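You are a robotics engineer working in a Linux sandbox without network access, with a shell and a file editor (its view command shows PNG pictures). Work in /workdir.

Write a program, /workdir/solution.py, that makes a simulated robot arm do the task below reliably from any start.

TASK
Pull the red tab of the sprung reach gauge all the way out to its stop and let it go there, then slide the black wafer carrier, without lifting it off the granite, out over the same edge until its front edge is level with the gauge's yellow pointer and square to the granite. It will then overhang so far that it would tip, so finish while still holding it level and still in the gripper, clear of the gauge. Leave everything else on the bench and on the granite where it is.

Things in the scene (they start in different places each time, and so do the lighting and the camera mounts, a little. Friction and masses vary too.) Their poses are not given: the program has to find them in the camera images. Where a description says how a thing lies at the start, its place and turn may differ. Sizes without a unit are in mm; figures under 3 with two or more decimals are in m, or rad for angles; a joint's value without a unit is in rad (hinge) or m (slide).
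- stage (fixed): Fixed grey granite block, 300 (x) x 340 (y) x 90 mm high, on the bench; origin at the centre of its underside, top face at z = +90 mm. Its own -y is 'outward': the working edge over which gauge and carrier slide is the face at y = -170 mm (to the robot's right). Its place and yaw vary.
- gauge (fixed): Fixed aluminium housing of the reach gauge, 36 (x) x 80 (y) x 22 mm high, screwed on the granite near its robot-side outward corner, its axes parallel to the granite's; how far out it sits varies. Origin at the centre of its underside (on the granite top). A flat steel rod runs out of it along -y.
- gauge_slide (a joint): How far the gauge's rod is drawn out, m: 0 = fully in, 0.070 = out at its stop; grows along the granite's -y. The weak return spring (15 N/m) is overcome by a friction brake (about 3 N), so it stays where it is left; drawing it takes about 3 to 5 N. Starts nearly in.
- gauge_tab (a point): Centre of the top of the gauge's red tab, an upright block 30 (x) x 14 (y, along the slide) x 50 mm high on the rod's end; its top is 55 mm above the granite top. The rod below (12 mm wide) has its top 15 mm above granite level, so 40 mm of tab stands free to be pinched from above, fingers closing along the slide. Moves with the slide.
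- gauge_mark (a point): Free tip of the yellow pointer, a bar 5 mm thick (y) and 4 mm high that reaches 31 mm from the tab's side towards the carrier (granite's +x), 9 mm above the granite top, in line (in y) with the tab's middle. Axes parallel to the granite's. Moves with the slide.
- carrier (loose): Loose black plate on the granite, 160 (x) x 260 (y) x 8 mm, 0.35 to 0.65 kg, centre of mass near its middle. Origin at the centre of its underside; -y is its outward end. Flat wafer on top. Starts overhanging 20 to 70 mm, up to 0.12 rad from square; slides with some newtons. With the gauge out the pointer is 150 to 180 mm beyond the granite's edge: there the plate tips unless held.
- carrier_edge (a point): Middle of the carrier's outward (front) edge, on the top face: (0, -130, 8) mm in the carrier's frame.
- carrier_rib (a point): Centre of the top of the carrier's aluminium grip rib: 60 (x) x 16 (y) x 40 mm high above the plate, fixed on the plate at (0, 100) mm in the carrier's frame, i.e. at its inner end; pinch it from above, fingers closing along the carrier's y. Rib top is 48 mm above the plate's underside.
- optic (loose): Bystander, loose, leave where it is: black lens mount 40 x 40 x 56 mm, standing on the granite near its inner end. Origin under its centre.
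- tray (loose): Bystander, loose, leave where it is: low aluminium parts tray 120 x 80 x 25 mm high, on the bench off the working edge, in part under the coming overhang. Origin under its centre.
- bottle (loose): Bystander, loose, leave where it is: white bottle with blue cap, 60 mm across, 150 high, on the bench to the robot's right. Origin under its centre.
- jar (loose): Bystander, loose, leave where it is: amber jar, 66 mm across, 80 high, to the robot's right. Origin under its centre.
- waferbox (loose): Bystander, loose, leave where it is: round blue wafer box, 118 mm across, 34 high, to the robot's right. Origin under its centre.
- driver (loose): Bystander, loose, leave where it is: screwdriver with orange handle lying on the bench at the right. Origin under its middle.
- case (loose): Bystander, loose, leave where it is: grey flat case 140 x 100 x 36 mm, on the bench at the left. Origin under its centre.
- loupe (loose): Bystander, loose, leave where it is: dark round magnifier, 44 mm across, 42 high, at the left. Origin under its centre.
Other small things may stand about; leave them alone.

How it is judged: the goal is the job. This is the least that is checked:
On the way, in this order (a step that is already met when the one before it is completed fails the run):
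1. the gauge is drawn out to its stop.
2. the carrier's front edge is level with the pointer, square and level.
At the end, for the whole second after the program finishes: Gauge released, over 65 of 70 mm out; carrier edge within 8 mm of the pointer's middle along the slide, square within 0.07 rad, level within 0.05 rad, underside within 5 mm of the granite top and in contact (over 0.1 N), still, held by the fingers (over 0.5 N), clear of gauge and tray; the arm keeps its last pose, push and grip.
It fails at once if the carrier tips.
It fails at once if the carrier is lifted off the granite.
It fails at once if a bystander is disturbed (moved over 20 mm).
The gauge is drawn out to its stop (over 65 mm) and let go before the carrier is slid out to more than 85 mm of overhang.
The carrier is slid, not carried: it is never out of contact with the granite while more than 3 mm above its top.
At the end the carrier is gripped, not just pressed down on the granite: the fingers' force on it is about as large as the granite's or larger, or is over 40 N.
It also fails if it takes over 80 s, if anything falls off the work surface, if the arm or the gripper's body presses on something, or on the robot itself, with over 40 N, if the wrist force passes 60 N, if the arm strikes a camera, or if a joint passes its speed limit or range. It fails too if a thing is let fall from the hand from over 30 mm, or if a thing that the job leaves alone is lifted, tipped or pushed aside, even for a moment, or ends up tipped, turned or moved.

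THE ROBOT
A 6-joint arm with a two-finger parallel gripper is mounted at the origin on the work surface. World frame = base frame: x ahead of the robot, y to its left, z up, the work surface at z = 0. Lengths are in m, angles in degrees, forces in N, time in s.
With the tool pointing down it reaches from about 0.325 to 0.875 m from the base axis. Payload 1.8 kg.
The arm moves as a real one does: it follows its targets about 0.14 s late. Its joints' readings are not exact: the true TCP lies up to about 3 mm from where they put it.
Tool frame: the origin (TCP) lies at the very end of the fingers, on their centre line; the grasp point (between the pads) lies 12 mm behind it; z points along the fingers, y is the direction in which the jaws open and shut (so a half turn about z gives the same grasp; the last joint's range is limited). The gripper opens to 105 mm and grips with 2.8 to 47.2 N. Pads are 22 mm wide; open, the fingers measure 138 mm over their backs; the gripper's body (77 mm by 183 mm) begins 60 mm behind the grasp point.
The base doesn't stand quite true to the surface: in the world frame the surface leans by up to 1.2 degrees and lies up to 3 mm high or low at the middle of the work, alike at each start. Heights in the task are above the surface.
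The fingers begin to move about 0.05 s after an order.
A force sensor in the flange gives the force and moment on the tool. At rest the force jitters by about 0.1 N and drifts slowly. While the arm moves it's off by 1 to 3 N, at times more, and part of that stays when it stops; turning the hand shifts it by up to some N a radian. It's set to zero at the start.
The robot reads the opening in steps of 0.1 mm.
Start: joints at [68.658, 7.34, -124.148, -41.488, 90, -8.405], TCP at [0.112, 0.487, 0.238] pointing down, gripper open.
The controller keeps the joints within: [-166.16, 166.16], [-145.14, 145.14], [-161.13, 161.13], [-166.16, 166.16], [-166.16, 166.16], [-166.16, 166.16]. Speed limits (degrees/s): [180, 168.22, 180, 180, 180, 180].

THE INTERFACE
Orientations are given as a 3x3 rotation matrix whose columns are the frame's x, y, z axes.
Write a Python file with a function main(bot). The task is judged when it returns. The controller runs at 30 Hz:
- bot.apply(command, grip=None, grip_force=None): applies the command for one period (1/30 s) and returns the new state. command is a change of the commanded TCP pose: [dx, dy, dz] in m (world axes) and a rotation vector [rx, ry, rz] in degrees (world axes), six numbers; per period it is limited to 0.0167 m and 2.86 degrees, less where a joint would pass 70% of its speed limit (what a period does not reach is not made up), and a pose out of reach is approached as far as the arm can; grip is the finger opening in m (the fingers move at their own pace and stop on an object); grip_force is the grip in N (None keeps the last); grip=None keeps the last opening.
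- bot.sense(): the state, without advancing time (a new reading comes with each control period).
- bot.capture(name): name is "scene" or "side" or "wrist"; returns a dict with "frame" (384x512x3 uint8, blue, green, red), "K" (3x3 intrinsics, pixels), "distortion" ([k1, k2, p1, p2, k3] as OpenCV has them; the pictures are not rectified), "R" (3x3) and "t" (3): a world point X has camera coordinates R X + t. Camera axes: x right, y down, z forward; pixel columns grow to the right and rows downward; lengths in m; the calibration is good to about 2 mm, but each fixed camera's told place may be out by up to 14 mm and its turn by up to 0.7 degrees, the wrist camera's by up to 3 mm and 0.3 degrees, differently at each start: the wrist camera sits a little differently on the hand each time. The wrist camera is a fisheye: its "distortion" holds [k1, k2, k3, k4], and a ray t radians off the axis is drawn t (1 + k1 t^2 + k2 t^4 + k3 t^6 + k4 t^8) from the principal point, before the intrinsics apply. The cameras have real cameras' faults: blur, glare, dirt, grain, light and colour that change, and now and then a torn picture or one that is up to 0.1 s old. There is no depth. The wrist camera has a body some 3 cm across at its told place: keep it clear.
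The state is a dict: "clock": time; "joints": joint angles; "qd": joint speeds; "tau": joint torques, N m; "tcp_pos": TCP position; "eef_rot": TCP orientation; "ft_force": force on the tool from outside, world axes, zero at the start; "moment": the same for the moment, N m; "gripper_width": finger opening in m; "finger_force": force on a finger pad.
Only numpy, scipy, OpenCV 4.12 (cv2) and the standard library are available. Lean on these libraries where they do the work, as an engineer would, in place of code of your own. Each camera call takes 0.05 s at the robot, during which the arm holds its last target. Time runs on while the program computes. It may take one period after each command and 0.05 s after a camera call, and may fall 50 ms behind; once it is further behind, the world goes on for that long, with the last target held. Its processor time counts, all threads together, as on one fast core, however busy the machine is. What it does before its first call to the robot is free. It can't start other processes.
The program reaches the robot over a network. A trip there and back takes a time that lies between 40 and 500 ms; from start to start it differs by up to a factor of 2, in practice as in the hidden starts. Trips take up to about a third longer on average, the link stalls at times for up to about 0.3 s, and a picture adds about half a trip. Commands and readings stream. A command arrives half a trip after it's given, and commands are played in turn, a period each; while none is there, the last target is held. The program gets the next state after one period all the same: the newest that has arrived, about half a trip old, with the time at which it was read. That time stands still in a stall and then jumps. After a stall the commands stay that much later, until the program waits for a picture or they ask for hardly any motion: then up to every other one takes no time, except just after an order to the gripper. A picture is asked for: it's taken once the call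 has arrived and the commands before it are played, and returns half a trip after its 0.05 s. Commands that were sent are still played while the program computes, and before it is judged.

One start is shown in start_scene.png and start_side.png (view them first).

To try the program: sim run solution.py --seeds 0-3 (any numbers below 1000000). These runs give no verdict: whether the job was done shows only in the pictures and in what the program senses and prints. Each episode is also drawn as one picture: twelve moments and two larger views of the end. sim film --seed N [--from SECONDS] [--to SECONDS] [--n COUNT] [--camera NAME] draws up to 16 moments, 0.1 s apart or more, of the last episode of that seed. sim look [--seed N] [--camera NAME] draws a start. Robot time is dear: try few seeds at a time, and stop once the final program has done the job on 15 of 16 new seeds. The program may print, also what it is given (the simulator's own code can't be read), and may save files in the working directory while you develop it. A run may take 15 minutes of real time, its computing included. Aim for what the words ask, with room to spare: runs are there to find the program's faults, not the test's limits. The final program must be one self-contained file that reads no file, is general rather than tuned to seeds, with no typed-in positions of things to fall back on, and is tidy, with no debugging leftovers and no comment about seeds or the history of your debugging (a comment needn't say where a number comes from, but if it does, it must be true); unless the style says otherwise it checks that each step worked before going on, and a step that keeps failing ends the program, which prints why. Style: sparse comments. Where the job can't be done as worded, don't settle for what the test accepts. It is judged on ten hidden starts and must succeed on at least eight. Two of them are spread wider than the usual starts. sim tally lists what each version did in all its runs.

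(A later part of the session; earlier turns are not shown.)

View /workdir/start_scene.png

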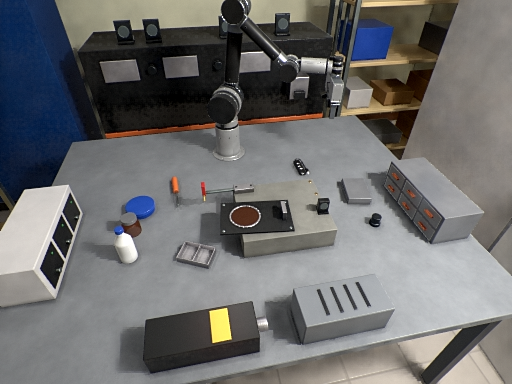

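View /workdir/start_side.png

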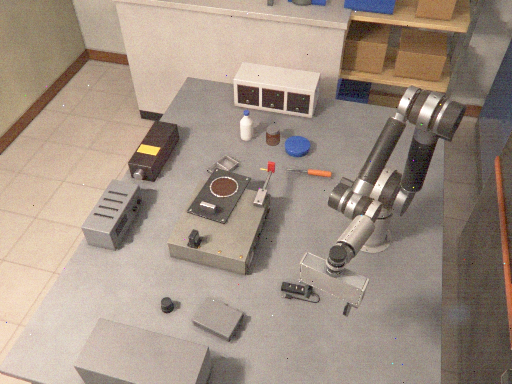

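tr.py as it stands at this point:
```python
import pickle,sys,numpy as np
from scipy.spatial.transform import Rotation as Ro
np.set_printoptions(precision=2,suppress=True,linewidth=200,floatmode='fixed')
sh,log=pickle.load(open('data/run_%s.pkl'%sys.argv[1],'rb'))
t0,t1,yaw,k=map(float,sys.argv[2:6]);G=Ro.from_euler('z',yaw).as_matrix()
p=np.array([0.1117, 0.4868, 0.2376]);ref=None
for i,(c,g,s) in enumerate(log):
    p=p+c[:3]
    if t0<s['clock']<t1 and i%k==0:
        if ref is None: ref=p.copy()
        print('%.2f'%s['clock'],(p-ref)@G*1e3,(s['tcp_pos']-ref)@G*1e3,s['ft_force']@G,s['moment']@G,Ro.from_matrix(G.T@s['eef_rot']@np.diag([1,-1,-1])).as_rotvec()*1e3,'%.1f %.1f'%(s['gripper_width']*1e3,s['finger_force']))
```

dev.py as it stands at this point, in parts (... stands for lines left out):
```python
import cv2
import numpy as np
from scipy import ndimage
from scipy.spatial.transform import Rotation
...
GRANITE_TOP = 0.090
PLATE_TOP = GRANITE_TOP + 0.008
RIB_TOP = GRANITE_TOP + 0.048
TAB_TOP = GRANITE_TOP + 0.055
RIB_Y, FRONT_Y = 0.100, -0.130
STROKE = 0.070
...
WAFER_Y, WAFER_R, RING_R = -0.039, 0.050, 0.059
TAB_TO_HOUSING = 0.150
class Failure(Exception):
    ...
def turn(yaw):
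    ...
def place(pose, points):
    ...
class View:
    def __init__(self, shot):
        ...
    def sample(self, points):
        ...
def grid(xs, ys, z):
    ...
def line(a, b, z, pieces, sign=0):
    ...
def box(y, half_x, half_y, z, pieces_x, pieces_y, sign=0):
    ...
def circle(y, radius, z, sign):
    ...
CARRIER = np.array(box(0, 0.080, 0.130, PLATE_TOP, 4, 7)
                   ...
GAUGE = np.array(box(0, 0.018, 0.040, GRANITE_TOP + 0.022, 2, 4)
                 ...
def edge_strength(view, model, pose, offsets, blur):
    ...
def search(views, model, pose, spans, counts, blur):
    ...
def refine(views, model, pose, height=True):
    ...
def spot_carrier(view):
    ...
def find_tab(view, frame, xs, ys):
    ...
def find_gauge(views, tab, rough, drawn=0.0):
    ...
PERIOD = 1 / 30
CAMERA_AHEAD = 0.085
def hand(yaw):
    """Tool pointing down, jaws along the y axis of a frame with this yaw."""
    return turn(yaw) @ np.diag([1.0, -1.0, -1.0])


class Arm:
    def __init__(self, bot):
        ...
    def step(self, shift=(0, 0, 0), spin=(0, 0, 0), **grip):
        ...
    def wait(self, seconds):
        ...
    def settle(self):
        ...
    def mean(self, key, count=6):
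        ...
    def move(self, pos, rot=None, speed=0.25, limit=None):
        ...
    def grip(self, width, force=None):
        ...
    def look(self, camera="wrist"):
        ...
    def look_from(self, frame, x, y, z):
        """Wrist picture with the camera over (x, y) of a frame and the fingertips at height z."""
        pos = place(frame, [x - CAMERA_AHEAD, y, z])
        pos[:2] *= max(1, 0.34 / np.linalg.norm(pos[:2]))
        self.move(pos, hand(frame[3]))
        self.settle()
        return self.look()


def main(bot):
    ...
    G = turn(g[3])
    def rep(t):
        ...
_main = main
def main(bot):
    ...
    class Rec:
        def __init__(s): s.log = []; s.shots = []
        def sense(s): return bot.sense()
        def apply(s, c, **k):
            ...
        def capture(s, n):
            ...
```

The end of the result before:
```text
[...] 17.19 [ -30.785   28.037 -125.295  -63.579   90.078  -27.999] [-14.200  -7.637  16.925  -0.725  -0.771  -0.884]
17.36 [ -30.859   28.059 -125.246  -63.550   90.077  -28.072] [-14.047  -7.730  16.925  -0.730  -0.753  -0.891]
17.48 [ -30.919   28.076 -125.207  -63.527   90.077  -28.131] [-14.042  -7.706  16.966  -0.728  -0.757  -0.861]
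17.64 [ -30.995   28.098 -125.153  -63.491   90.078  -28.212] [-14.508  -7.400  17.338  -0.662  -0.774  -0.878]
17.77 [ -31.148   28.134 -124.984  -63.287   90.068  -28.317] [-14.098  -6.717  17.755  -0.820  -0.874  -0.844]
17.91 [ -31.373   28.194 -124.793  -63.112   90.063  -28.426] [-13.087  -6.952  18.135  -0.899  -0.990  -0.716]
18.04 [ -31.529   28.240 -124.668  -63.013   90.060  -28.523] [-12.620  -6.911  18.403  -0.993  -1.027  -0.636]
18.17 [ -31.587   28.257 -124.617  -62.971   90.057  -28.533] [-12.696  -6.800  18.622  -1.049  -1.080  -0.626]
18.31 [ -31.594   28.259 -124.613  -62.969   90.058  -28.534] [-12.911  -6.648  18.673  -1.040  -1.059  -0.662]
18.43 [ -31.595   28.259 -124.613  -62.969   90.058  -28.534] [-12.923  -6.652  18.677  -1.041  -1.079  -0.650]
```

```bash
cd /workdir; cat > solution.py <<'E'
"""Draw the reach gauge out to its stop, then slide the wafer carrier level with its pointer."""
import cv2
import numpy as np
from scipy import ndimage
from scipy.spatial.transform import Rotation

# Lengths in m, heights above the bench. A pose is (x, y, height error, yaw).
GRANITE_TOP = 0.090
PLATE_TOP = GRANITE_TOP + 0.008
RIB_TOP = GRANITE_TOP + 0.048
TAB_TOP = GRANITE_TOP + 0.055
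RIB_Y, RIB_TO_FRONT, RIB_THICKNESS = 0.100, 0.230, 0.016
PLATE_HALF_WIDTH = 0.080
TAB_THICKNESS, POINTER_REACH, STROKE = 0.014, 0.046, 0.070
# Measured in wrist pictures.
WAFER_Y, WAFER_R, RING_R = -0.039, 0.050, 0.059
TAB_TO_HOUSING = 0.150

PERIOD = 1 / 30
CAMERA_AHEAD = 0.085
JAW_GAP, GRIP_DEPTH = 0.046, 0.027
PRESS = 10.0
GOOD_FIT = 0.42
TRIES = 3


class Failure(Exception):
    pass


def turn(yaw):
    return Rotation.from_euler("z", yaw).as_matrix()


def place(pose, points):
    return np.asarray(points) @ turn(pose[3]).T + pose[:3]


def hand(yaw):
    """Tool pointing down, jaws along the y axis of a frame with this yaw."""
    return turn(yaw) @ np.diag([1.0, -1.0, -1.0])


def grid(xs, ys, z):
    x, y = np.meshgrid(xs, ys, indexing="ij")
    return np.stack([x, y, np.full_like(x, z)], -1)


def line(a, b, z, pieces):
    """Edge pieces as rows (x, y, z, nx, ny, length, sign); sign 1 is brighter along the normal, 0 either way."""
    a, b = np.array(a), np.array(b)
    length = np.linalg.norm(b - a)
    tx, ty = (b - a) / length
    return [[*(a + (b - a) * (i + 0.5) / pieces), z, ty, -tx, length / pieces, 0] for i in range(pieces)]


def box(x, y, z, pieces_x, pieces_y):
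    return (line((-x, -y), (x, -y), z, pieces_x) + line((x, -y), (x, y), z, pieces_y)
            + line((x, y), (-x, y), z, pieces_x) + line((-x, y), (-x, -y), z, pieces_y))


def circle(y, radius, z, sign):
    angles = np.arange(12) * np.pi / 6
    return [[radius * c, y + radius * s, z, c, s, 0.012, sign] for c, s in zip(np.cos(angles), np.sin(angles))]


def gauge_edges(drawn):
    end, rod_top = 0.016 - TAB_TO_HOUSING - drawn, GRANITE_TOP + 0.015
    return np.array(box(0.018, 0.040, GRANITE_TOP + 0.022, 2, 4)
                    + line((0.006, end), (0.006, -0.044), rod_top, 5)
                    + line((-0.006, -0.044), (-0.006, end), rod_top, 5))


CARRIER_EDGES = np.array(box(PLATE_HALF_WIDTH, 0.130, PLATE_TOP, 4, 7)
                         + circle(WAFER_Y, WAFER_R, PLATE_TOP + 0.002, 1)
                         + circle(WAFER_Y, RING_R, PLATE_TOP + 0.002, -1))


class View:
    def __init__(self, shot):
        self.image = cv2.medianBlur(shot["frame"], 3).astype(np.float32)
        self.K, self.lens = np.array(shot["K"], float), np.array(shot["distortion"], float)
        self.R, self.t = np.array(shot["R"]), np.array(shot["t"])
        self.eye = -self.R.T @ self.t

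    def sample(self, points):
        """Colours seen at an (n, m, 3) array of world points, NaN outside the picture."""
        local = (points @ self.R.T + self.t).reshape(-1, 1, 3)
        local[..., 2] = np.maximum(local[..., 2], 1e-3)
        if len(self.lens) == 4:
            pixels = cv2.fisheye.distortPoints(local[..., :2] / local[..., 2:], self.K, self.lens)
        else:
            pixels = cv2.projectPoints(local, np.zeros(3), np.zeros(3), self.K, self.lens)[0]
        pixels = pixels.reshape(*points.shape[:2], 2).astype(np.float32)
        return cv2.remap(self.image, pixels, None, cv2.INTER_LINEAR, borderValue=[np.nan] * 3)


def edge_strength(view, edges, pose, offsets, blur):
    """Contrast of each edge piece, 0 to about 0.6, at each offset along its normal."""
    normals = np.c_[edges[:, 3:5], np.zeros(len(edges))] @ turn(pose[3]).T
    along = np.cross(normals, [0, 0, 1]) * edges[:, 5:6]
    points = (place(pose, edges[:, :3])[:, None, None] + offsets[:, None] * normals[:, None, None]
              + np.linspace(-0.4, 0.4, 7)[:, None, None] * along[:, None, None])
    colours = view.sample(points.reshape(-1, len(offsets), 3)).reshape(points.shape).mean(1)
    sigma = blur / (offsets[1] - offsets[0])
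    slope = ndimage.gaussian_filter1d(np.log(colours + 20), sigma, axis=1, order=1, mode="nearest")
    slope = sigma * np.nan_to_num(slope)
    contrast = np.linalg.norm(slope, axis=2) * (edges[:, 6:7] * slope.sum(2) >= 0)
    return contrast / (contrast + np.maximum(0.7 * contrast.max(1, keepdims=True), 0.04))


def search(views, edges, pose, spans, counts, blur):
    """Best (pose, score) on a grid round the given pose, along the model's own axes."""
    axes = [np.linspace(-span, span, count) for span, count in zip(spans, counts)]
    moves = np.stack(np.meshgrid(*axes, indexing="ij"), -1).reshape(-1, 4)
    reach = np.hypot(*spans[:2]) + spans[2] + 0.2 * spans[3] + 3 * blur
    offsets = np.arange(-reach, reach, blur / 4)
    x, y, z, nx, ny = edges[:, :5].T
    score = np.zeros(len(moves))
    for view in views:
        ex, ey, ez = turn(pose[3]).T @ (view.eye - pose[:3])
        parallax = ((x - ex) * nx + (y - ey) * ny) / (ez - z)
        shifts = np.stack([nx, ny, parallax, x * ny - y * nx], 1) @ moves.T
        for shift, strength in zip(shifts, edge_strength(view, edges, pose, offsets, blur)):
            score += np.interp(shift, offsets, strength)
    best = moves[score.argmax()]
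    return np.r_[place(pose, best[:3]), pose[3] + best[3]], score.max() / len(views) / len(edges)


def refine(views, edges, pose, height=True):
    for span in (0.004, 0.002, 0.001, 0.0005):
        pose, score = search(views, edges, pose, (span, span, 2 * span * height, 8 * span),
                             (7, 7, 7 if height else 1, 7), 0.0015)
    return pose, score


def best_fit(fits):
    return max(fits, key=lambda fit: fit[1])


def spot_carrier(view):
    """Rough carrier pose from one picture: the wafer's bright ring, then the plate round it."""
    step, half = 0.004, 18
    points = grid(np.arange(0.25, 1.0, step), np.arange(-0.5, 0.5, step), PLATE_TOP)
    radius = np.linalg.norm(grid(*[np.arange(-half, half + 1) * step] * 2, 0.0), axis=2)
    ring = cv2.GaussianBlur(((radius > WAFER_R) & (radius < RING_R)).astype(np.float32), (0, 0), 0.8)
    blue = np.pad(np.nan_to_num(view.sample(points)[..., 0]), half, mode="edge")
    match = cv2.matchTemplate(blue, ring, cv2.TM_CCOEFF_NORMED)
    centre = points.reshape(-1, 3)[match.argmax()] - [0, 0, PLATE_TOP]
    return best_fit(search([view], CARRIER_EDGES, np.r_[centre - turn(yaw) @ [0, WAFER_Y, 0], yaw],
                           (0.006, 0.006, 0, 0.05), (5, 5, 1, 5), 0.003) for yaw in np.arange(-1.0, 1.01, 0.1))


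def spot_tab(view, frame, xs, ys):
    """Middle of the reddest patch within a rectangle of the given frame, or None."""
    points = place(frame, grid(np.arange(*xs, 0.001), np.arange(*ys, 0.001), TAB_TOP - 0.025))
    blue, green, red = cv2.GaussianBlur(np.nan_to_num(view.sample(points)), (0, 0), 1.0).transpose(2, 0, 1)
    redness = (red - green - 1.5 * np.maximum(green - blue, 0)) / (red + 15)
    redness -= max(np.median(redness), 0)
    peak = np.unravel_index(cv2.blur(redness, (10, 10)).argmax(), redness.shape)
    labels, _ = ndimage.label(redness > 0.5 * redness[peak])
    patch = labels == labels[peak]
    return points[patch].mean(0) if redness[peak] > 0.12 and 150 < patch.sum() < 3000 else None


def fit_gauge(view, tab, rough, drawn):
    """Pose of the housing, from its edges and the rod's, given the tab and roughly how far it is drawn."""
    edges, fits = gauge_edges(drawn), []
    for yaw in rough[3] + np.arange(-0.24, 0.25, 0.04):
        centre = tab + turn(yaw) @ [0, TAB_TO_HOUSING + drawn, 0]
        fits.append(search([view], edges, np.r_[centre[:2], rough[2], yaw],
                           (0.004, 0.014, 0, 0.02), (5, 15, 1, 3), 0.002))
    return refine([view], edges, best_fit(fits)[0], height=False)


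def extension(gauge, tab):
    return (gauge[:3] - tab) @ turn(gauge[3])[:, 1] - TAB_TO_HOUSING


def ease(seconds):
    return 0.5 - 0.5 * np.cos(np.linspace(0, np.pi, int(max(seconds, 0.4) / PERIOD) + 1)[1:])


class Arm:
    """Keeps the commanded pose in pos and rot; in contact the arm may trail it by several mm."""

    def __init__(self, bot):
        self.bot = bot
        self.state = bot.sense()
        self.pos, self.rot = np.array(self.state["tcp_pos"]), np.array(self.state["eef_rot"])
        self.trips = []
        self.zero = np.zeros(3)

    @property
    def force(self):
        return self.state["ft_force"] - self.zero

    @property
    def width(self):
        return self.state["gripper_width"]

    def step(self, shift=(0, 0, 0), spin=(0, 0, 0), **grip):
        self.state = self.bot.apply(np.r_[shift, np.degrees(spin)], **grip)
        self.pos = self.pos + shift
        self.rot = Rotation.from_rotvec(spin).as_matrix() @ self.rot

    def wait(self, seconds):
        end = self.state["clock"] + seconds
        while self.state["clock"] < end:
            self.step()

    def settle(self):
        self.wait(np.median(self.trips) + 0.35)
        for _ in range(45):
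            if np.abs(self.state["qd"]).max() < 0.5:
                break
            self.step()

    def mean(self, key):
        readings = []
        for _ in range(6):
            self.step()
            readings.append(self.state[key])
        return np.mean(readings, axis=0)

    def tare(self):
        self.zero = self.mean("ft_force")

    def move(self, pos, speed, limit=np.inf):
        """Straight move; False if the force passed the limit."""
        start = self.pos
        for share in ease(np.linalg.norm(pos - start) / speed):
            self.step(start + share * (pos - start) - self.pos)
            if np.linalg.norm(self.force) > limit:
                return False
        return True

    def travel(self, pos, yaw):
        """Free move, in an arc round the base so as to stay within reach."""
        a, b = (np.array([np.hypot(p[0], p[1]), np.arctan2(p[1], p[0]), p[2]]) for p in (self.pos, pos))
        b[0] = np.clip(b[0], 0.335, 0.87)
        spin = Rotation.from_matrix(hand(yaw) @ self.rot.T).as_rotvec()
        shares = ease(max(np.linalg.norm((b - a) * [1, max(a[0], b[0]), 1]) / 0.22, np.linalg.norm(spin) / 0.7))
        for share, increment in zip(shares, np.diff(shares, prepend=0)):
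            radius, angle, z = a + share * (b - a)
            self.step([radius * np.cos(angle), radius * np.sin(angle), z] - self.pos, spin * increment)
        self.settle()

    def grip(self, width, force):
        self.step(grip=width, grip_force=force)
        self.wait(np.median(self.trips) + 0.25)
        for _ in range(20):
            before = self.width
            self.wait(0.15)
            if abs(self.width - before) < 0.00015:
                break

    def look(self, camera="wrist"):
        before = self.bot.sense()["clock"]
        shot = self.bot.capture(camera)
        self.state = self.bot.sense()
        self.trips.append(max(self.state["clock"] - before - 0.05, 0.06) / 1.5)
        return View(shot)

    def look_from(self, frame, x, y, z):
        """Wrist picture with the camera over (x, y) of a frame and the fingertips at height z."""
        self.travel(place(frame, [x - CAMERA_AHEAD, y, z]), frame[3])
        return self.look()

    def pinch(self, top, yaw, thickness, force):
        """Take an upright block from above; on a miss, let go and return False."""
        self.step(grip=JAW_GAP)
        self.travel(top + [0, 0, 0.02], yaw)
        self.tare()
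        if self.move(top - [0, 0, GRIP_DEPTH], 0.035, limit=9):
            self.settle()
            self.tare()
            self.grip(0.0, force)
            if abs(self.width - thickness) < 0.002:
                return True
        self.withdraw()
        return False

    def withdraw(self):
        self.grip(JAW_GAP, None)
        self.move(self.pos + [0, 0, 0.06], 0.1)


def survey(arm):
    """Poses of the carrier and the gauge's housing, and the place of the tab."""
    for attempt in range(TRIES):
        rough, score = best_fit(spot_carrier(arm.look(camera)) for camera in ("scene", "side"))
        print("rough", rough, score)  # DEV
        if score < 0.35:
            continue
        view = arm.look_from(rough, -0.06 - 0.02 * attempt, -0.05 - 0.03 * attempt, 0.26)
        carrier, carrier_score = refine([view], CARRIER_EDGES, spot_carrier(view)[0])
        tab = spot_tab(view, carrier, (-0.28, -0.09), (-0.30, -0.09))
        print("carrier", carrier, carrier_score, tab)  # DEV
        if carrier_score > GOOD_FIT and tab is not None:
            gauge, score = fit_gauge(view, tab, carrier, 0.008)
            print("gauge", gauge, score, extension(gauge, tab))  # DEV
            if score > 0.3:
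                return carrier, gauge, tab
    raise Failure("cannot find the carrier and the gauge in the pictures")


def inspect_gauge(arm, gauge, tab):
    """The housing's pose and the tab's place, from close above the rod."""
    frame = np.r_[tab[:2], gauge[2:]]
    for x, y in ((0, 0.04), (0, 0.11), (0.02, -0.02)):
        view = arm.look_from(frame, x, y, 0.20)
        seen = spot_tab(view, frame, (-0.05, 0.05), (-0.05, 0.08))
        if seen is not None:
            fit, score = fit_gauge(view, seen, gauge, extension(gauge, seen))
            print("inspect", fit, score, seen, extension(fit, seen), (seen - tab) @ turn(fit[3]))  # DEV
            if score > GOOD_FIT:
                return fit, seen
    raise Failure("cannot make out the gauge from close above")


def pull_to_stop(arm, gauge):
    """Pull the pinched tab out; returns where it met the stop, or None."""
    out = -turn(gauge[3])[:, 1]
    closed = arm.width
    to_go = STROKE - extension(gauge, arm.mean("tcp_pos"))
    print("to_go", to_go, closed, arm.force)  # DEV
    if not arm.move(arm.pos + out * max(to_go - 0.004, 0), 0.022, limit=30):
        return None
    for _ in range(150):
        arm.step(out * 0.004 * PERIOD)
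        if arm.force @ -out > 10 or arm.width > closed + 0.001:
            arm.settle()
            print("stop", arm.force @ turn(gauge[3]), arm.width, (arm.pos - arm.state["tcp_pos"]) @ out)  # DEV
            # Once the jaws are forced apart, the tab lies against the inner one.
            return arm.mean("tcp_pos") - out * (arm.width - closed) / 2
    return None


def draw_gauge(arm, gauge, tab):
    """Returns the place of the tab at its stop and the granite's yaw."""
    gauge, tab = inspect_gauge(arm, gauge, tab)
    yaws = [gauge[3]]
    for _ in range(TRIES):
        stop = None
        top = place(gauge, [0, -TAB_TO_HOUSING - extension(gauge, tab), TAB_TOP])
        if arm.pinch(top, gauge[3], TAB_THICKNESS, 7):
            stop = pull_to_stop(arm, gauge)
            tab = arm.state["tcp_pos"] if stop is None else stop
            arm.withdraw()
        gauge, tab = inspect_gauge(arm, gauge, tab)
        yaws.append(gauge[3])
        if stop is not None and min(extension(gauge, stop), extension(gauge, tab)) > STROKE - 0.005:
            return stop, np.mean(yaws)
    raise Failure("the gauge does not come out to its stop and stay there")


def take_carrier(arm, carrier):
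    for attempt in range(TRIES):
        view = arm.look_from(carrier, 0.0, 0.03 - 0.04 * attempt, 0.20)
        fit, score = refine([view], CARRIER_EDGES, carrier)
        print("take", fit, score)  # DEV
        if score > GOOD_FIT:
            carrier = fit
            if arm.pinch(place(carrier, [0, RIB_Y, RIB_TOP]), carrier[3], RIB_THICKNESS, 12):
                arm.grip(0.0, 46)
                return carrier
    raise Failure("cannot grip the carrier's rib")


def push(arm, shift, swing, speed):
    """Slide the held carrier, turning it by swing early on and keeping it pressed on the granite."""
    shares = ease(np.linalg.norm(shift) / speed)
    turned = np.minimum(shares / 0.6, 1)
    for moved, spun in zip(np.diff(shares, prepend=0), np.diff(turned, prepend=0)):
        rise = np.clip(0.00015 * (arm.force[2] - PRESS), -0.002, 0.002) * PERIOD
        arm.step(shift * moved + [0, 0, rise], [0, 0, swing * spun])
        if np.linalg.norm(arm.force) > 38:
            raise Failure("the carrier is stuck; still holding it")
    arm.settle()


def press_down(arm):
    for _ in range(240):
        if arm.force[2] > PRESS / 2:
            return
        arm.step([0, 0, -0.0008 * PERIOD])
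    raise Failure("cannot feel the granite under the carrier; still holding it")


def held_pose(arm, height):
    """Pose of the carrier as it lies in the jaws."""
    rib = arm.mean("tcp_pos")
    yaw = np.arctan2(arm.state["eef_rot"][1][0], arm.state["eef_rot"][0][0])
    return np.r_[(rib - turn(yaw) @ [0, RIB_Y, 0])[:2], height, yaw]


def slide_carrier(arm, carrier, pointer, yaw):
    across, inward = turn(yaw).T[:2]

    def shortfall(pose):
        return (place(pose, [0, RIB_Y - RIB_TO_FRONT, 0]) - pointer) @ inward

    rib = arm.mean("tcp_pos") - pointer
    clearance = rib @ across - PLATE_HALF_WIDTH - POINTER_REACH
    press_down(arm)
    print("slide", clearance, rib @ inward - RIB_TO_FRONT, yaw - carrier[3], arm.force)  # DEV
    push(arm, across * max(0.02 - clearance, 0) - inward * (rib @ inward - RIB_TO_FRONT), yaw - carrier[3], 0.02)
    for _ in range(6):
        press_down(arm)
        pose = held_pose(arm, carrier[2])
        print("trim", shortfall(pose), yaw - pose[3], arm.force @ turn(yaw), arm.width, arm.state["tcp_pos"] - arm.pos)  # DEV
        if -0.003 < shortfall(pose) < 0.001 and abs(yaw - pose[3]) < 0.015:
            break
        push(arm, -inward * shortfall(pose), yaw - pose[3], 0.005)

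    pose = held_pose(arm, carrier[2])
    if abs(arm.width - RIB_THICKNESS) > 0.001 or arm.state["finger_force"] < 30:
        raise Failure("the rib is no longer firmly between the fingers")
    if abs(shortfall(pose)) > 0.005 or abs(yaw - pose[3]) > 0.04:
        raise Failure("the carrier does not come level with the pointer; still holding it")
    for _ in range(TRIES):
        seen, score = refine([arm.look()], CARRIER_EDGES, pose)
        print("seen", shortfall(seen), yaw - seen[3], score, seen[2] - carrier[2], "pointer", pointer, yaw)  # DEV
        if score > 0.35 and abs(shortfall(seen)) < 0.007 and abs(yaw - seen[3]) < 0.05:
            return shortfall(pose), pose[3] - yaw
    raise Failure("the wrist camera does not confirm the carrier's place; still holding it")


def main(bot):
    np.set_printoptions(precision=4, suppress=True)  # DEV
    arm = Arm(bot)
    try:
        carrier, gauge, tab = survey(arm)
        pointer, yaw = draw_gauge(arm, gauge, tab)
        carrier = take_carrier(arm, carrier)
        short, skew = slide_carrier(arm, carrier, pointer, yaw)
    except Failure as failure:
        print(f"Stopped: {failure}.")
    else:
        print(f"Done: the edge is {1000 * short:.1f} mm short of the pointer and {skew:.3f} rad from square.")
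E
mv solution.py work.py; cat work.py rec.py > dev.py; sim run dev.py --seeds 2-5
```

```text
seed 2: ran (37.97 s, 0.64 s of it while the program computed)
  peaks (forces smoothed over 0.04 s; joint_speed as a share of its limit): {'wrist_N': 27.57, 'joint_speed': 0.35}
  printed:
    rough [ 0.6819  0.0148  0.     -0.075 ] 0.5313029985018927
    carrier [ 0.6825  0.0045  0.0053 -0.0683] 0.5645416123135463 [ 0.498  -0.1683  0.1253]
    gauge [ 0.5103 -0.0131  0.0053 -0.055 ] 0.564762486447516 0.005627024401900521
    inspect [ 0.5077 -0.0136  0.0053 -0.055 ] 0.5773269445864396 [ 0.4985 -0.1691  0.1253] 0.0057337141366178845 [ 0.0006 -0.0008  0.    ]
    to_go 0.06443211159374923 0.013916000000000001 [-3.0649  3.2299  6.2985]
    stop [-3.1464 14.0948 11.9585] 0.014342 0.008424389114992848
    inspect [ 0.5075 -0.0156  0.0053 -0.055 ] 0.4992321880286484 [ 0.4944 -0.2344  0.1253] 0.06919961476424977 [-0.0014 -0.0014  0.0024]
    take [ 0.6833  0.0034  0.003  -0.075 ] 0.574877606139948
    slide 0.05015320933342102 0.1173308261875741 0.02000000000000015 [-2.3906 -0.2698  5.7216]
    trim 0.00034429146102871297 0.00173273571243876 [-0.3075  4.2081 10.8531] 0.015762 [ 0.0012  0.0012 -0.0027]
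    seen -0.0013097844976105461 0.008402249330736779 0.5556228864254844 -0.0003333333333333339 pointer [ 0.496  -0.2331  0.1229] -0.05500000000000004
    Done: the edge is 0.3 mm short of the pointer and -0.002 rad from square.
    record 2179021
seed 3: ran (40.23 s, 0.54 s of it while the program computed)
  peaks (forces smoothed over 0.04 s; joint_speed as a share of its limit): {'wrist_N': 21.38, 'joint_speed': 0.32}
  printed:
    rough [ 0.6223 -0.0178  0.      0.15  ] 0.52296261744652
    carrier [0.616  0.0052 0.007  0.1487] 0.534909437415099 [ 0.4865 -0.21    0.127 ]
    gauge [ 0.4627 -0.0491  0.007   0.1513] 0.5358428882167062 0.012666977184474432
    inspect [ 0.461  -0.051   0.007   0.1687] 0.5528434182773395 [ 0.487  -0.2109  0.127 ] 0.011994573538734898 [ 0.0004 -0.001   0.    ]
    to_go 0.05842217196336777 0.013916000000000001 [-0.1781  0.9381  0.1501]
    stop [-7.802  14.1454 12.2811] 0.014626 0.00928494566092486
    inspect [ 0.461  -0.0527  0.007   0.1673] 0.5115848870250909 [ 0.4951 -0.267   0.127 ] 0.06693822033917135 [-0.0043 -0.0003  0.0033]
    take [0.6169 0.0045 0.0023 0.166 ] 0.5604758976501031
    slide 0.035642476696271796 0.11724828304759907 0.0020000000000001406 [-2.3572 -0.0369  5.5017]
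    trim 0.007439586521767862 -0.008456417992211807 [ 0.2198  4.4982 10.2765] 0.015762 [-0.0009  0.0077  0.0011]
    trim 5.152746138265432e-05 3.9785388804697286e-05 [-0.2048  4.6672 11.2396] 0.015762 [-0.0008  0.0078  0.001 ]
    seen -0.0012598239607991449 0.013371166788203381 0.5376987479626635 0.0 pointer [ 0.4994 -0.266   0.1237] 0.16799999999999976
    Done: the edge is 0.0 mm short of the pointer and -0.000 rad from square.
    record 2178955
seed 4: ran (41.49 s, 0.54 s of it while the program computed)
  peaks (forces smoothed over 0.04 s; joint_speed as a share of its limit): {'wrist_N': 27.71, 'joint_speed': 0.33}
  printed:
    rough [ 0.6432  0.1581  0.     -0.075 ] 0.5439806644750833
    carrier [ 0.6535  0.1463 -0.0003 -0.0737] 0.572374574756783 [ 0.4677 -0.0657  0.1197]
    gauge [ 0.479   0.1019 -0.0003 -0.0603] 0.42960404339978825 0.018003733026768776
    inspect [ 0.4782  0.102  -0.0003 -0.047 ] 0.5649581248760892 [ 0.4687 -0.0651  0.1197] 0.01729785543320883 [0.001  0.0007 0.    ]
    to_go 0.05286561011625529 0.014058000000000001 [0.2538 2.7326 0.1709]
    stop [ 0.5204 14.2368  9.4751] 0.015478 0.004735490618936228
    inspect [ 0.478   0.101  -0.0003 -0.051 ] 0.5458172447668219 [ 0.4648 -0.1197  0.1197] 0.07108378059563303 [-0.0019 -0.0007  0.0013]
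    take [ 0.6538  0.1451 -0.     -0.071 ] 0.5446446499807762
    slide 0.05007833352278565 0.14414348623220066 0.02200000000000013 [-3.4316 -1.7594  6.8701]
    trim 0.002393799409728559 -0.0003171215921174489 [ 0.4537  5.454  10.5927] 0.015762 [ 0.0007  0.0034 -0.0028]
    trim -5.431639569190939e-05 -0.0002697319186741737 [0.6994 4.9101 9.326 ] 0.015762 [ 0.0008  0.0033 -0.0028]
    seen -0.0009295091469846555 0.017050584562242663 0.5078000340343569 0.0 pointer [ 0.4668 -0.1191  0.1184] -0.04900000000000006
    Done: the edge is -0.1 mm short of the pointer and 0.000 rad from square.
    record 2179070
seed 5: ran (37.99 s, 0.57 s of it while the program computed)
  peaks (forces smoothed over 0.04 s; joint_speed as a share of its limit): {'wrist_N': 28.24, 'joint_speed': 0.38}
  printed:
    rough [0.619 0.202 0.    0.025] 0.5504311181791793
    carrier [0.6213 0.1955 0.0013 0.0237] 0.5738627198424543 [ 0.4452 -0.0039  0.1213]
    gauge [0.445  0.1498 0.0013 0.0277] 0.5379216924537977 0.0036527730740306408
    inspect [0.4424 0.148  0.0013 0.0383] 0.5597668605799488 [ 0.447  -0.0042  0.1213] 0.0023087603305872173 [ 0.0018 -0.0003 -0.    ]
    to_go 0.06789657694276047 0.014058000000000001 [ 0.7304  1.7358 -0.1344]
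    stop [ 1.3184 14.3143  9.142 ] 0.015052000000000001 0.004654025257639784
    inspect [0.4421 0.1467 0.0013 0.0357] 0.5346476885424729 [ 0.4486 -0.0734  0.1213] 0.07020211288702774 [-0.0012 -0.0013  0.0013]
    take [ 0.6219  0.1925 -0.0037  0.0157] 0.5525066038131125
    slide 0.05802103265253164 0.12895378581281022 0.02133333333333346 [-2.2571 -0.7706  5.4725]
    trim 0.0004071060338173989 0.0030516547521171056 [-0.0608  4.2716 10.7606] 0.015762 [ 0.0009  0.0014 -0.0026]
    seen -0.002076046430395166 0.016388162340544993 0.5270296396043165 0.0033333333333333322 pointer [ 0.4498 -0.072   0.12  ] 0.03699999999999991
    Done: the edge is 0.4 mm short of the pointer and -0.003 rad from square.
    record 2178998
seed 2 drawn, picture: /workdir/pics/film_7_2.png
seed 3 drawn, picture: /workdir/pics/film_7_3.png
seed 4 drawn, picture: /workdir/pics/film_7_4.png
seed 5 drawn, picture: /workdir/pics/film_7_5.png
4 run
```

```bash
cd /workdir; cat > ev.py <<'E'
import sys,re,pickle,numpy as np,cv2
import work as W
from work import *
np.set_printoptions(precision=3,suppress=True,linewidth=200)
tiles=[]
for tag in sys.argv[1:]:
    sh,log=pickle.load(open(f'data/run_{tag}.pkl','rb'))
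    s=log[-1][2]; yaw=np.arctan2(s['eef_rot'][1,0],s['eef_rot'][0,0]); rib=s['tcp_pos']
    fr=np.r_[rib[:2],0.002,yaw]
    F=np.array([l[2]['ft_force'] for l in log]);T=np.array([l[2]['clock'] for l in log]);n=np.linalg.norm(F,axis=1)
    hard=np.array([l[2]['finger_force']>40 for l in log]); i0=np.argmax(hard); z0=F[i0-45:i0-35].mean(0)
    tilt=max(np.arccos(-l[2]['eef_rot'][2,2]) for l in log[i0:]); Z=np.array([l[2]['tcp_pos'][2] for l in log[i0:]])
    msg=f'{tag} peak {n.max():.0f}@{T[n.argmax()]:.1f} slide from {T[i0]:.1f} fz {(F[i0+45:,2]-z0[2]).min():.1f}..{(F[i0:,2]-z0[2]).max():.1f} dz {1e3*(Z.min()-Z[0]):.1f}..{1e3*(Z.max()-Z[0]):.1f} tilt {tilt:.3f}'
    row=[]
    for c in sh[-2:]:
        v=View(c); v.image=c['frame'].astype(np.float32)
        g=np.r_[place(fr,[0,-.1,0]),yaw]
        p,_=search([v],CARRIER_EDGES,g,(.035,.035,0,.04),(25,25,1,5),.003); p,sc=refine([v],CARRIER_EDGES,p,False)
        im=np.nan_to_num(v.sample(place(p,grid(np.arange(-.24,.1,.001),np.arange(-.17,.14,.001),.099))))
        b,gr,r=im.transpose(2,0,1); ye=(np.minimum(gr,r)-b)[60:150,15:65]; ye=ye-np.median(ye); m=ye>.55*ye.max()
        y=(ye*m).sum(0)@np.arange(15,65)/(ye*m).sum()-40
        msg+=f' | {c["name"]} ptr-edge {y:.1f}mm'
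        im=cv2.resize(im,None,fx=1.2,fy=1.2); cv2.line(im,(48,0),(48,60),(0,255,0),1);cv2.line(im,(48,160),(48,185),(0,255,0),1); row.append(im)
    print(msg); tiles.append(np.hstack(row))
if len(tiles)%2: tiles.append(tiles[0]*0)
cv2.imwrite('z.png',np.vstack([np.hstack(tiles[i:i+2]) for i in range(0,len(tiles),2)]))
E
python3 ev.py 2179021 2178955 2179070 2178998; python3 tr.py 2178998 26.5 38 .037 8
```

View /workdir/z.png

```text
2179021 peak 27@30.6 slide from 27.0 fz -0.8..25.3 dz -0.2..0.0 tilt 0.012 | scene ptr-edge -0.7mm | side ptr-edge -17.2mm
2178955 peak 21@17.2 slide from 27.0 fz 4.6..20.1 dz -0.0..0.2 tilt 0.010 | scene ptr-edge -4.2mm | side ptr-edge 10.8mm
2179070 peak 30@30.6 slide from 27.7 fz 5.4..25.8 dz -0.2..0.0 tilt 0.013 | scene ptr-edge -2.4mm | side ptr-edge -14.5mm
2178998 peak 28@29.4 slide from 26.4 fz 3.2..26.9 dz -0.1..0.0 tilt 0.014 | scene ptr-edge -0.7mm | side ptr-edge 0.1mm
26.56 [0.00 0.00 0.00] [0.11 0.95 1.00] [ 3.14 -1.70  0.44] [ 0.05 -0.18 -0.07] [ -1.05  -2.61 -20.24] 15.8 46.0
26.84 [0.00 0.00 0.00] [0.11 0.96 1.00] [ 3.36 -1.63  0.45] [ 0.07 -0.19 -0.08] [ -1.05  -2.61 -20.24] 15.8 46.0
27.12 [ 0.00  0.00 -0.11] [0.11 0.95 1.00] [ 3.10 -1.67  0.30] [ 0.06 -0.18 -0.10] [ -1.05  -2.60 -20.24] 15.8 46.0
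27.39 [ 0.00  0.00 -0.32] [0.11 0.95 1.00] [ 3.13 -1.50  0.35] [ 0.08 -0.19 -0.07] [ -1.05  -2.60 -20.25] 15.8 46.0
27.66 [ 0.00  0.00 -0.53] [0.11 0.96 1.00] [ 3.12 -1.51  0.37] [ 0.07 -0.18 -0.09] [ -1.05  -2.61 -20.25] 15.8 46.0
27.92 [ 0.00 -0.01 -0.74] [0.56 1.10 0.98] [ 0.88 -2.27  5.63] [-0.09  0.34 -0.18] [ -0.48  -4.39 -20.48] 15.8 46.0
28.19 [ 0.00 -0.69 -0.93] [0.56 1.10 0.98] [ 0.70 -2.08  5.83] [-0.09  0.33 -0.19] [ -0.47  -4.39 -20.48] 15.8 46.0
28.46 [-0.00 -2.45 -1.13] [0.82 0.51 0.99] [2.30 0.98 5.31] [ 0.45  0.09 -0.10] [  0.02  -5.01 -21.44] 15.8 46.0
28.73 [ 0.00 -5.27 -1.27] [ 1.25 -0.76  0.98] [1.80 2.08 9.00] [ 0.58  0.24 -0.11] [  0.50  -6.30 -23.43] 15.8 46.0
28.99 [ 0.00 -9.08 -1.26] [ 1.87 -2.59  0.96] [ 0.98  3.37 13.90] [ 0.66  0.50 -0.22] [  1.92  -8.10 -23.48] 15.8 46.0
29.23 [  0.00 -13.83  -0.99] [ 2.67 -4.95  0.95] [ 0.50  5.54 21.28] [ 0.86  0.75 -0.28] [  3.47 -10.26 -22.29] 15.8 46.0
29.51 [  0.00 -19.44  -0.49] [ 3.63 -8.57  0.92] [ 1.90  7.01 25.83] [ 1.04  0.56 -0.24] [  4.92 -12.57 -20.20] 15.8 46.0
29.77 [  0.00 -25.82   0.05] [  3.41 -14.25   0.93] [ 1.79  5.99 23.33] [ 0.98  0.37 -0.12] [  4.39 -11.46 -18.53] 15.8 46.0
30.05 [  0.00 -32.85   0.55] [  3.12 -20.80   0.93] [ 2.89  5.34 22.38] [ 0.97  0.25 -0.13] [  3.88 -10.23 -16.88] 15.8 46.0
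30.31 [  0.00 -40.41   1.00] [  2.84 -27.61   0.92] [ 2.81  5.41 20.83] [ 0.96  0.18 -0.14] [  3.43  -9.07 -15.12] 15.8 46.0
30.59 [ -0.00 -48.38   1.39] [  2.56 -35.68   0.92] [ 2.82  5.35 19.97] [ 0.92  0.10 -0.12] [  2.97  -7.92 -13.02] 15.8 46.0
30.83 [  0.00 -56.62   1.74] [  2.35 -42.95   0.93] [ 3.01  4.78 18.46] [ 0.90  0.05 -0.11] [  2.64  -7.05 -11.11] 15.8 46.0
31.12 [  0.00 -65.00   2.04] [  2.12 -52.05   0.93] [ 2.06  4.37 17.27] [ 0.85  0.00 -0.08] [ 2.29 -6.11 -8.72] 15.8 46.0
31.39 [ -0.00 -73.37   2.29] [  1.94 -60.53   0.93] [ 2.82  4.14 15.88] [ 0.84 -0.07 -0.09] [ 2.02 -5.36 -6.49] 15.8 46.0
31.62 [  0.00 -81.59   2.51] [  1.81 -67.71   0.93] [ 2.29  3.66 14.91] [ 0.81 -0.10 -0.08] [ 1.82 -4.79 -4.61] 15.8 46.0
31.92 [  0.00 -89.51   2.69] [  1.65 -77.15   0.92] [ 2.75  3.66 14.71] [ 0.80 -0.16 -0.07] [ 1.59 -4.12 -2.69] 15.8 46.0
32.19 [ -0.00 -97.02   2.85] [  1.53 -85.52   0.92] [ 2.87  3.80 13.81] [ 0.78 -0.19 -0.08] [ 1.44 -3.62 -2.63] 15.8 46.0
32.46 [  -0.00 -103.97    2.99] [  1.42 -93.23   0.92] [ 2.85  3.98 13.96] [ 0.77 -0.22 -0.08] [ 1.32 -3.15 -2.69] 15.8 46.0
32.71 [   0.00 -110.25    3.12] [  1.35 -99.99   0.92] [ 2.58  3.51 12.77] [ 0.75 -0.27 -0.07] [ 1.22 -2.81 -2.76] 15.8 46.0
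32.99 [   0.00 -115.76    3.21] [   1.26 -106.96    0.92] [ 2.74  3.73 12.85] [ 0.76 -0.29 -0.08] [ 1.12 -2.44 -2.82] 15.8 46.0
33.25 [  -0.00 -120.40    3.30] [   1.20 -112.58    0.93] [ 3.11  3.61 12.81] [ 0.73 -0.32 -0.10] [ 1.05 -2.19 -2.88] 15.8 46.0
33.50 [   0.00 -124.10    3.38] [   1.15 -117.26    0.93] [ 2.56  3.09 11.87] [ 0.69 -0.34 -0.09] [ 1.00 -1.95 -2.94] 15.8 46.0
33.79 [   0.00 -126.78    3.45] [   1.09 -121.69    0.92] [ 3.16  2.32 12.06] [ 0.69 -0.37 -0.09] [ 0.95 -1.69 -3.00] 15.8 46.0
33.94 [   0.00 -128.41    3.51] [   1.06 -123.50    0.93] [ 2.91  2.81 12.14] [ 0.70 -0.37 -0.08] [ 0.93 -1.59 -3.00] 15.8 46.0
34.33 [   0.00 -128.95    3.57] [   1.01 -126.37    0.93] [ 2.89  3.17 11.77] [ 0.70 -0.39 -0.08] [ 0.89 -1.39 -3.03] 15.8 46.0
34.59 [   0.00 -128.95    3.57] [   0.97 -127.52    0.93] [ 3.08  2.71 11.05] [ 0.68 -0.43 -0.06] [ 0.85 -1.18 -3.09] 15.8 46.0
34.86 [   0.00 -128.95    3.57] [   0.96 -127.59    0.93] [ 2.84  3.01 11.01] [ 0.69 -0.42 -0.07] [ 0.85 -1.16 -3.05] 15.8 46.0
35.12 [   0.00 -128.95    3.57] [   0.96 -127.60    0.93] [ 3.02  2.88 11.23] [ 0.67 -0.41 -0.06] [ 0.85 -1.17 -3.05] 15.8 46.0
[ WARN:0@4.696] global loadsave.cpp:1063 imwrite_ Unsupported depth image for selected encoder is fallbacked to CV_8U.
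```

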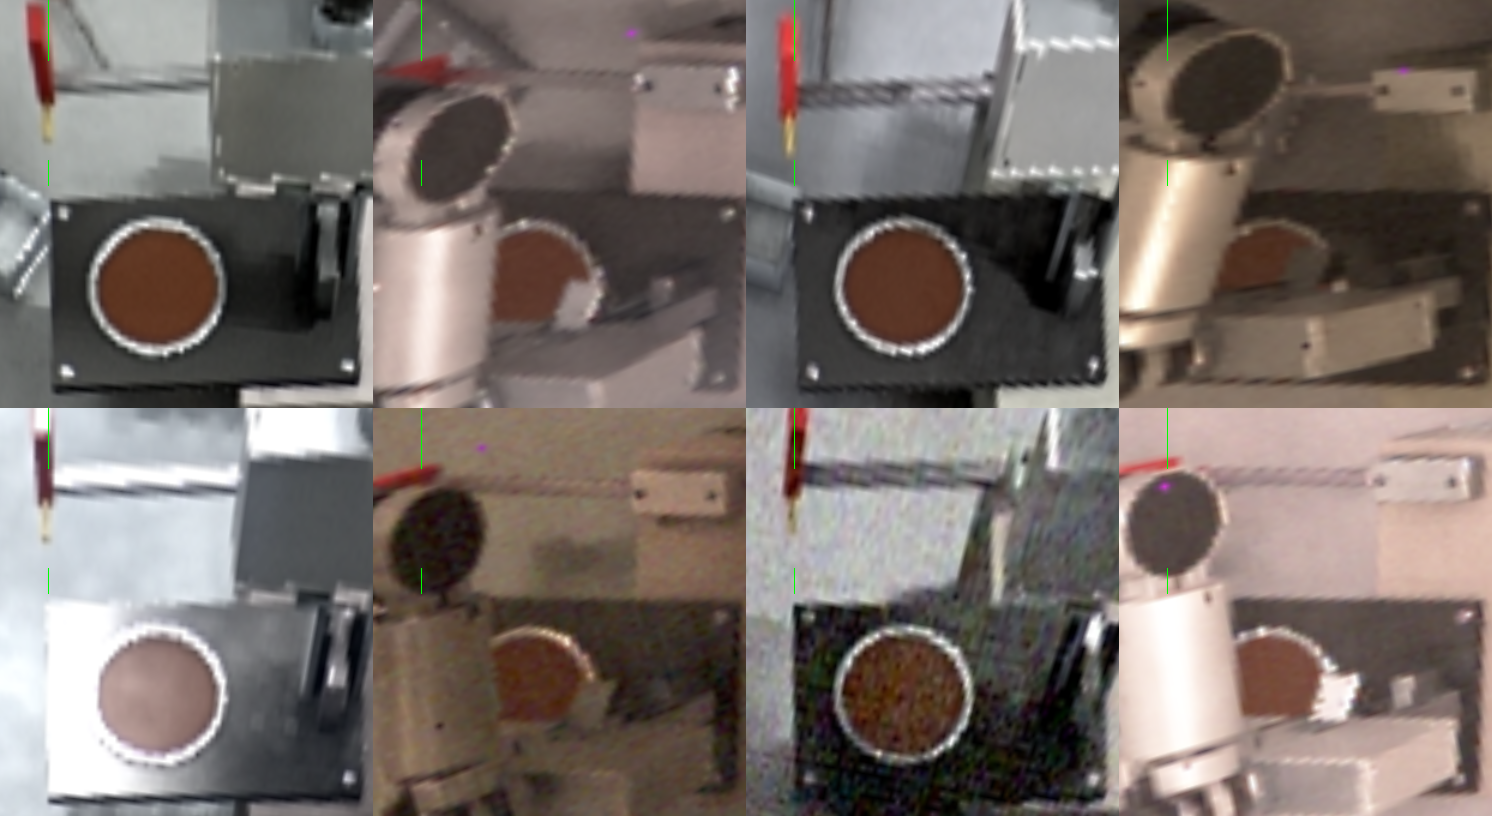

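```bash
cd /workdir; cat > ev2.py <<'E'
import sys,pickle,numpy as np,cv2
from work import *
tiles=[]
for tag in sys.argv[1:]:
    sh,log=pickle.load(open(f'data/run_{tag}.pkl','rb'))
    s=log[-1][2]; yaw=np.arctan2(s['eef_rot'][1,0],s['eef_rot'][0,0]); fr=np.r_[s['tcp_pos'][:2],s['tcp_pos'][2]-.112,yaw]
    v=View(sh[-3]); im=np.nan_to_num(v.sample(place(fr,grid(np.arange(-.1,.15,.0007),np.arange(-.26,.25,.0007),.098))))
    im=np.clip(im*130/im.mean(),0,255).astype(np.uint8)
    for x in (-.08,.08): cv2.line(im,(0,int((x+.1)/.0007)),(800,int((x+.1)/.0007)),(0,255,0),1)
    cv2.line(im,(43,0),(43,400),(0,255,0),1); tiles.append(im)
if len(tiles)%2: tiles.append(tiles[0]*0)
cv2.imwrite('z.png',np.vstack([np.hstack(tiles[i:i+2]) for i in range(0,len(tiles),2)]))
E
python3 ev2.py 2179021 2178955 2179070 2178998
cat > scan.py <<'E'
import subprocess,pickle,glob,cv2,numpy as np
from work import *
D=pickle.load(open(glob.glob('data/probe*')[0],'rb'))
for s in range(20,70):
    f=subprocess.run(['sim','look','--seed',str(s),'--camera','scene'],capture_output=True,text=True).stdout.split()[-1]
    im=cv2.imread(f); p,sc=spot_carrier(View(dict(D[0],frame=im))); rib=place(p,[0,.1,0])
    print(s,p.round(2),'%.2f r %.2f radial %.2f bright %d'%(sc,np.hypot(*rib[:2]),p[3]-np.arctan2(rib[1],rib[0]),im[200:300,150:350].mean()))
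E
python3 scan.py
```

View /workdir/z.png

```text
20 [ 0.64 -0.05  0.    0.05] 0.49 r 0.64 radial -0.02 bright 106
21 [0.65 0.07 0.   0.1 ] 0.52 r 0.66 radial -0.16 bright 104
22 [0.67 0.04 0.   0.15] 0.46 r 0.67 radial -0.05 bright 162
23 [ 0.69  0.06  0.   -0.23] 0.44 r 0.73 radial -0.44 bright 127
24 [ 0.67 -0.01  0.    0.15] 0.49 r 0.67 radial 0.01 bright 138
25 [ 0.62 -0.04  0.   -0.05] 0.51 r 0.62 radial -0.14 bright 114
26 [0.67 0.15 0.   0.25] 0.48 r 0.69 radial -0.12 bright 133
27 [0.72 0.13 0.   0.05] 0.44 r 0.75 radial -0.26 bright 229
28 [ 0.74  0.02  0.   -0.03] 0.52 r 0.75 radial -0.19 bright 157
29 [0.71 0.06 0.   0.05] 0.44 r 0.72 radial -0.17 bright 153
30 [0.64 0.01 0.   0.25] 0.47 r 0.63 radial 0.07 bright 145
31 [0.65 0.08 0.   0.15] 0.50 r 0.66 radial -0.13 bright 169
32 [0.69 0.06 0.   0.05] 0.51 r 0.71 radial -0.17 bright 155
33 [ 0.69  0.03  0.   -0.08] 0.47 r 0.71 radial -0.26 bright 139
34 [0.65 0.02 0.   0.25] 0.52 r 0.64 radial 0.06 bright 124
35 [0.61 0.17 0.   0.42] 0.47 r 0.63 radial -0.01 bright 193
36 [0.73 0.11 0.   0.1 ] 0.45 r 0.75 radial -0.18 bright 161
37 [0.64 0.01 0.   0.1 ] 0.42 r 0.64 radial -0.07 bright 121
38 [ 0.61 -0.08  0.    0.25] 0.50 r 0.58 radial 0.22 bright 194
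39 [ 0.69  0.1   0.   -0.05] 0.46 r 0.72 radial -0.33 bright 113
40 [ 0.61 -0.05  0.   -0.1 ] 0.51 r 0.62 radial -0.18 bright 149
41 [0.64 0.07 0.   0.2 ] 0.51 r 0.64 radial -0.07 bright 126
42 [0.66 0.   0.   0.2 ] 0.48 r 0.65 radial 0.04 bright 164
43 [ 0.6  -0.08  0.    0.15] 0.43 r 0.58 radial 0.11 bright 110
44 [0.63 0.11 0.   0.35] 0.39 r 0.63 radial 0.02 bright 161
45 [0.65 0.1  0.   0.3 ] 0.41 r 0.65 radial -0.00 bright 145
46 [0.6  0.02 0.   0.15] 0.47 r 0.60 radial -0.05 bright 129
47 [ 0.71  0.08  0.   -0.05] 0.52 r 0.73 radial -0.30 bright 121
48 [0.68 0.17 0.   0.12] 0.45 r 0.72 radial -0.26 bright 147
49 [0.69 0.15 0.   0.1 ] 0.50 r 0.72 radial -0.26 bright 154
50 [ 0.69  0.09  0.   -0.55] 0.46 r 0.77 radial -0.79 bright 101
51 [ 0.63  0.02  0.   -0.05] 0.46 r 0.64 radial -0.24 bright 159
52 [ 0.65  0.02  0.   -0.25] 0.48 r 0.68 radial -0.42 bright 124
53 [ 0.63 -0.01  0.    0.32] 0.47 r 0.60 radial 0.19 bright 147
54 [0.69 0.1  0.   0.12] 0.49 r 0.70 radial -0.16 bright 114
55 [ 0.66  0.09  0.   -0.25] 0.41 r 0.71 radial -0.51 bright 137
56 [ 0.6  -0.07  0.    0.35] 0.47 r 0.56 radial 0.30 bright 148
57 [ 0.68 -0.02  0.    0.02] 0.46 r 0.68 radial -0.09 bright 146
58 [0.7  0.   0.   0.12] 0.43 r 0.69 radial -0.02 bright 145
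59 [ 0.65  0.03  0.   -0.05] 0.52 r 0.67 radial -0.25 bright 131
60 [ 0.67 -0.07  0.    0.32] 0.42 r 0.64 radial 0.28 bright 107
61 [0.64 0.17 0.   0.25] 0.48 r 0.67 radial -0.16 bright 209
62 [ 0.62  0.15  0.   -0.05] 0.52 r 0.68 radial -0.44 bright 110
63 [ 0.71 -0.02  0.   -0.  ] 0.49 r 0.71 radial -0.12 bright 111
64 [0.69 0.06 0.   0.1 ] 0.52 r 0.70 radial -0.13 bright 137
65 [ 0.64 -0.    0.    0.07] 0.50 r 0.64 radial -0.07 bright 185
66 [ 0.66  0.16  0.   -0.05] 0.46 r 0.72 radial -0.43 bright 178
67 [ 0.62 -0.11  0.    0.05] 0.43 r 0.62 radial 0.06 bright 152
68 [0.7  0.09 0.   0.25] 0.50 r 0.69 radial -0.02 bright 203
69 [0.63 0.07 0.   0.32] 0.40 r 0.62 radial 0.05 bright 153
```

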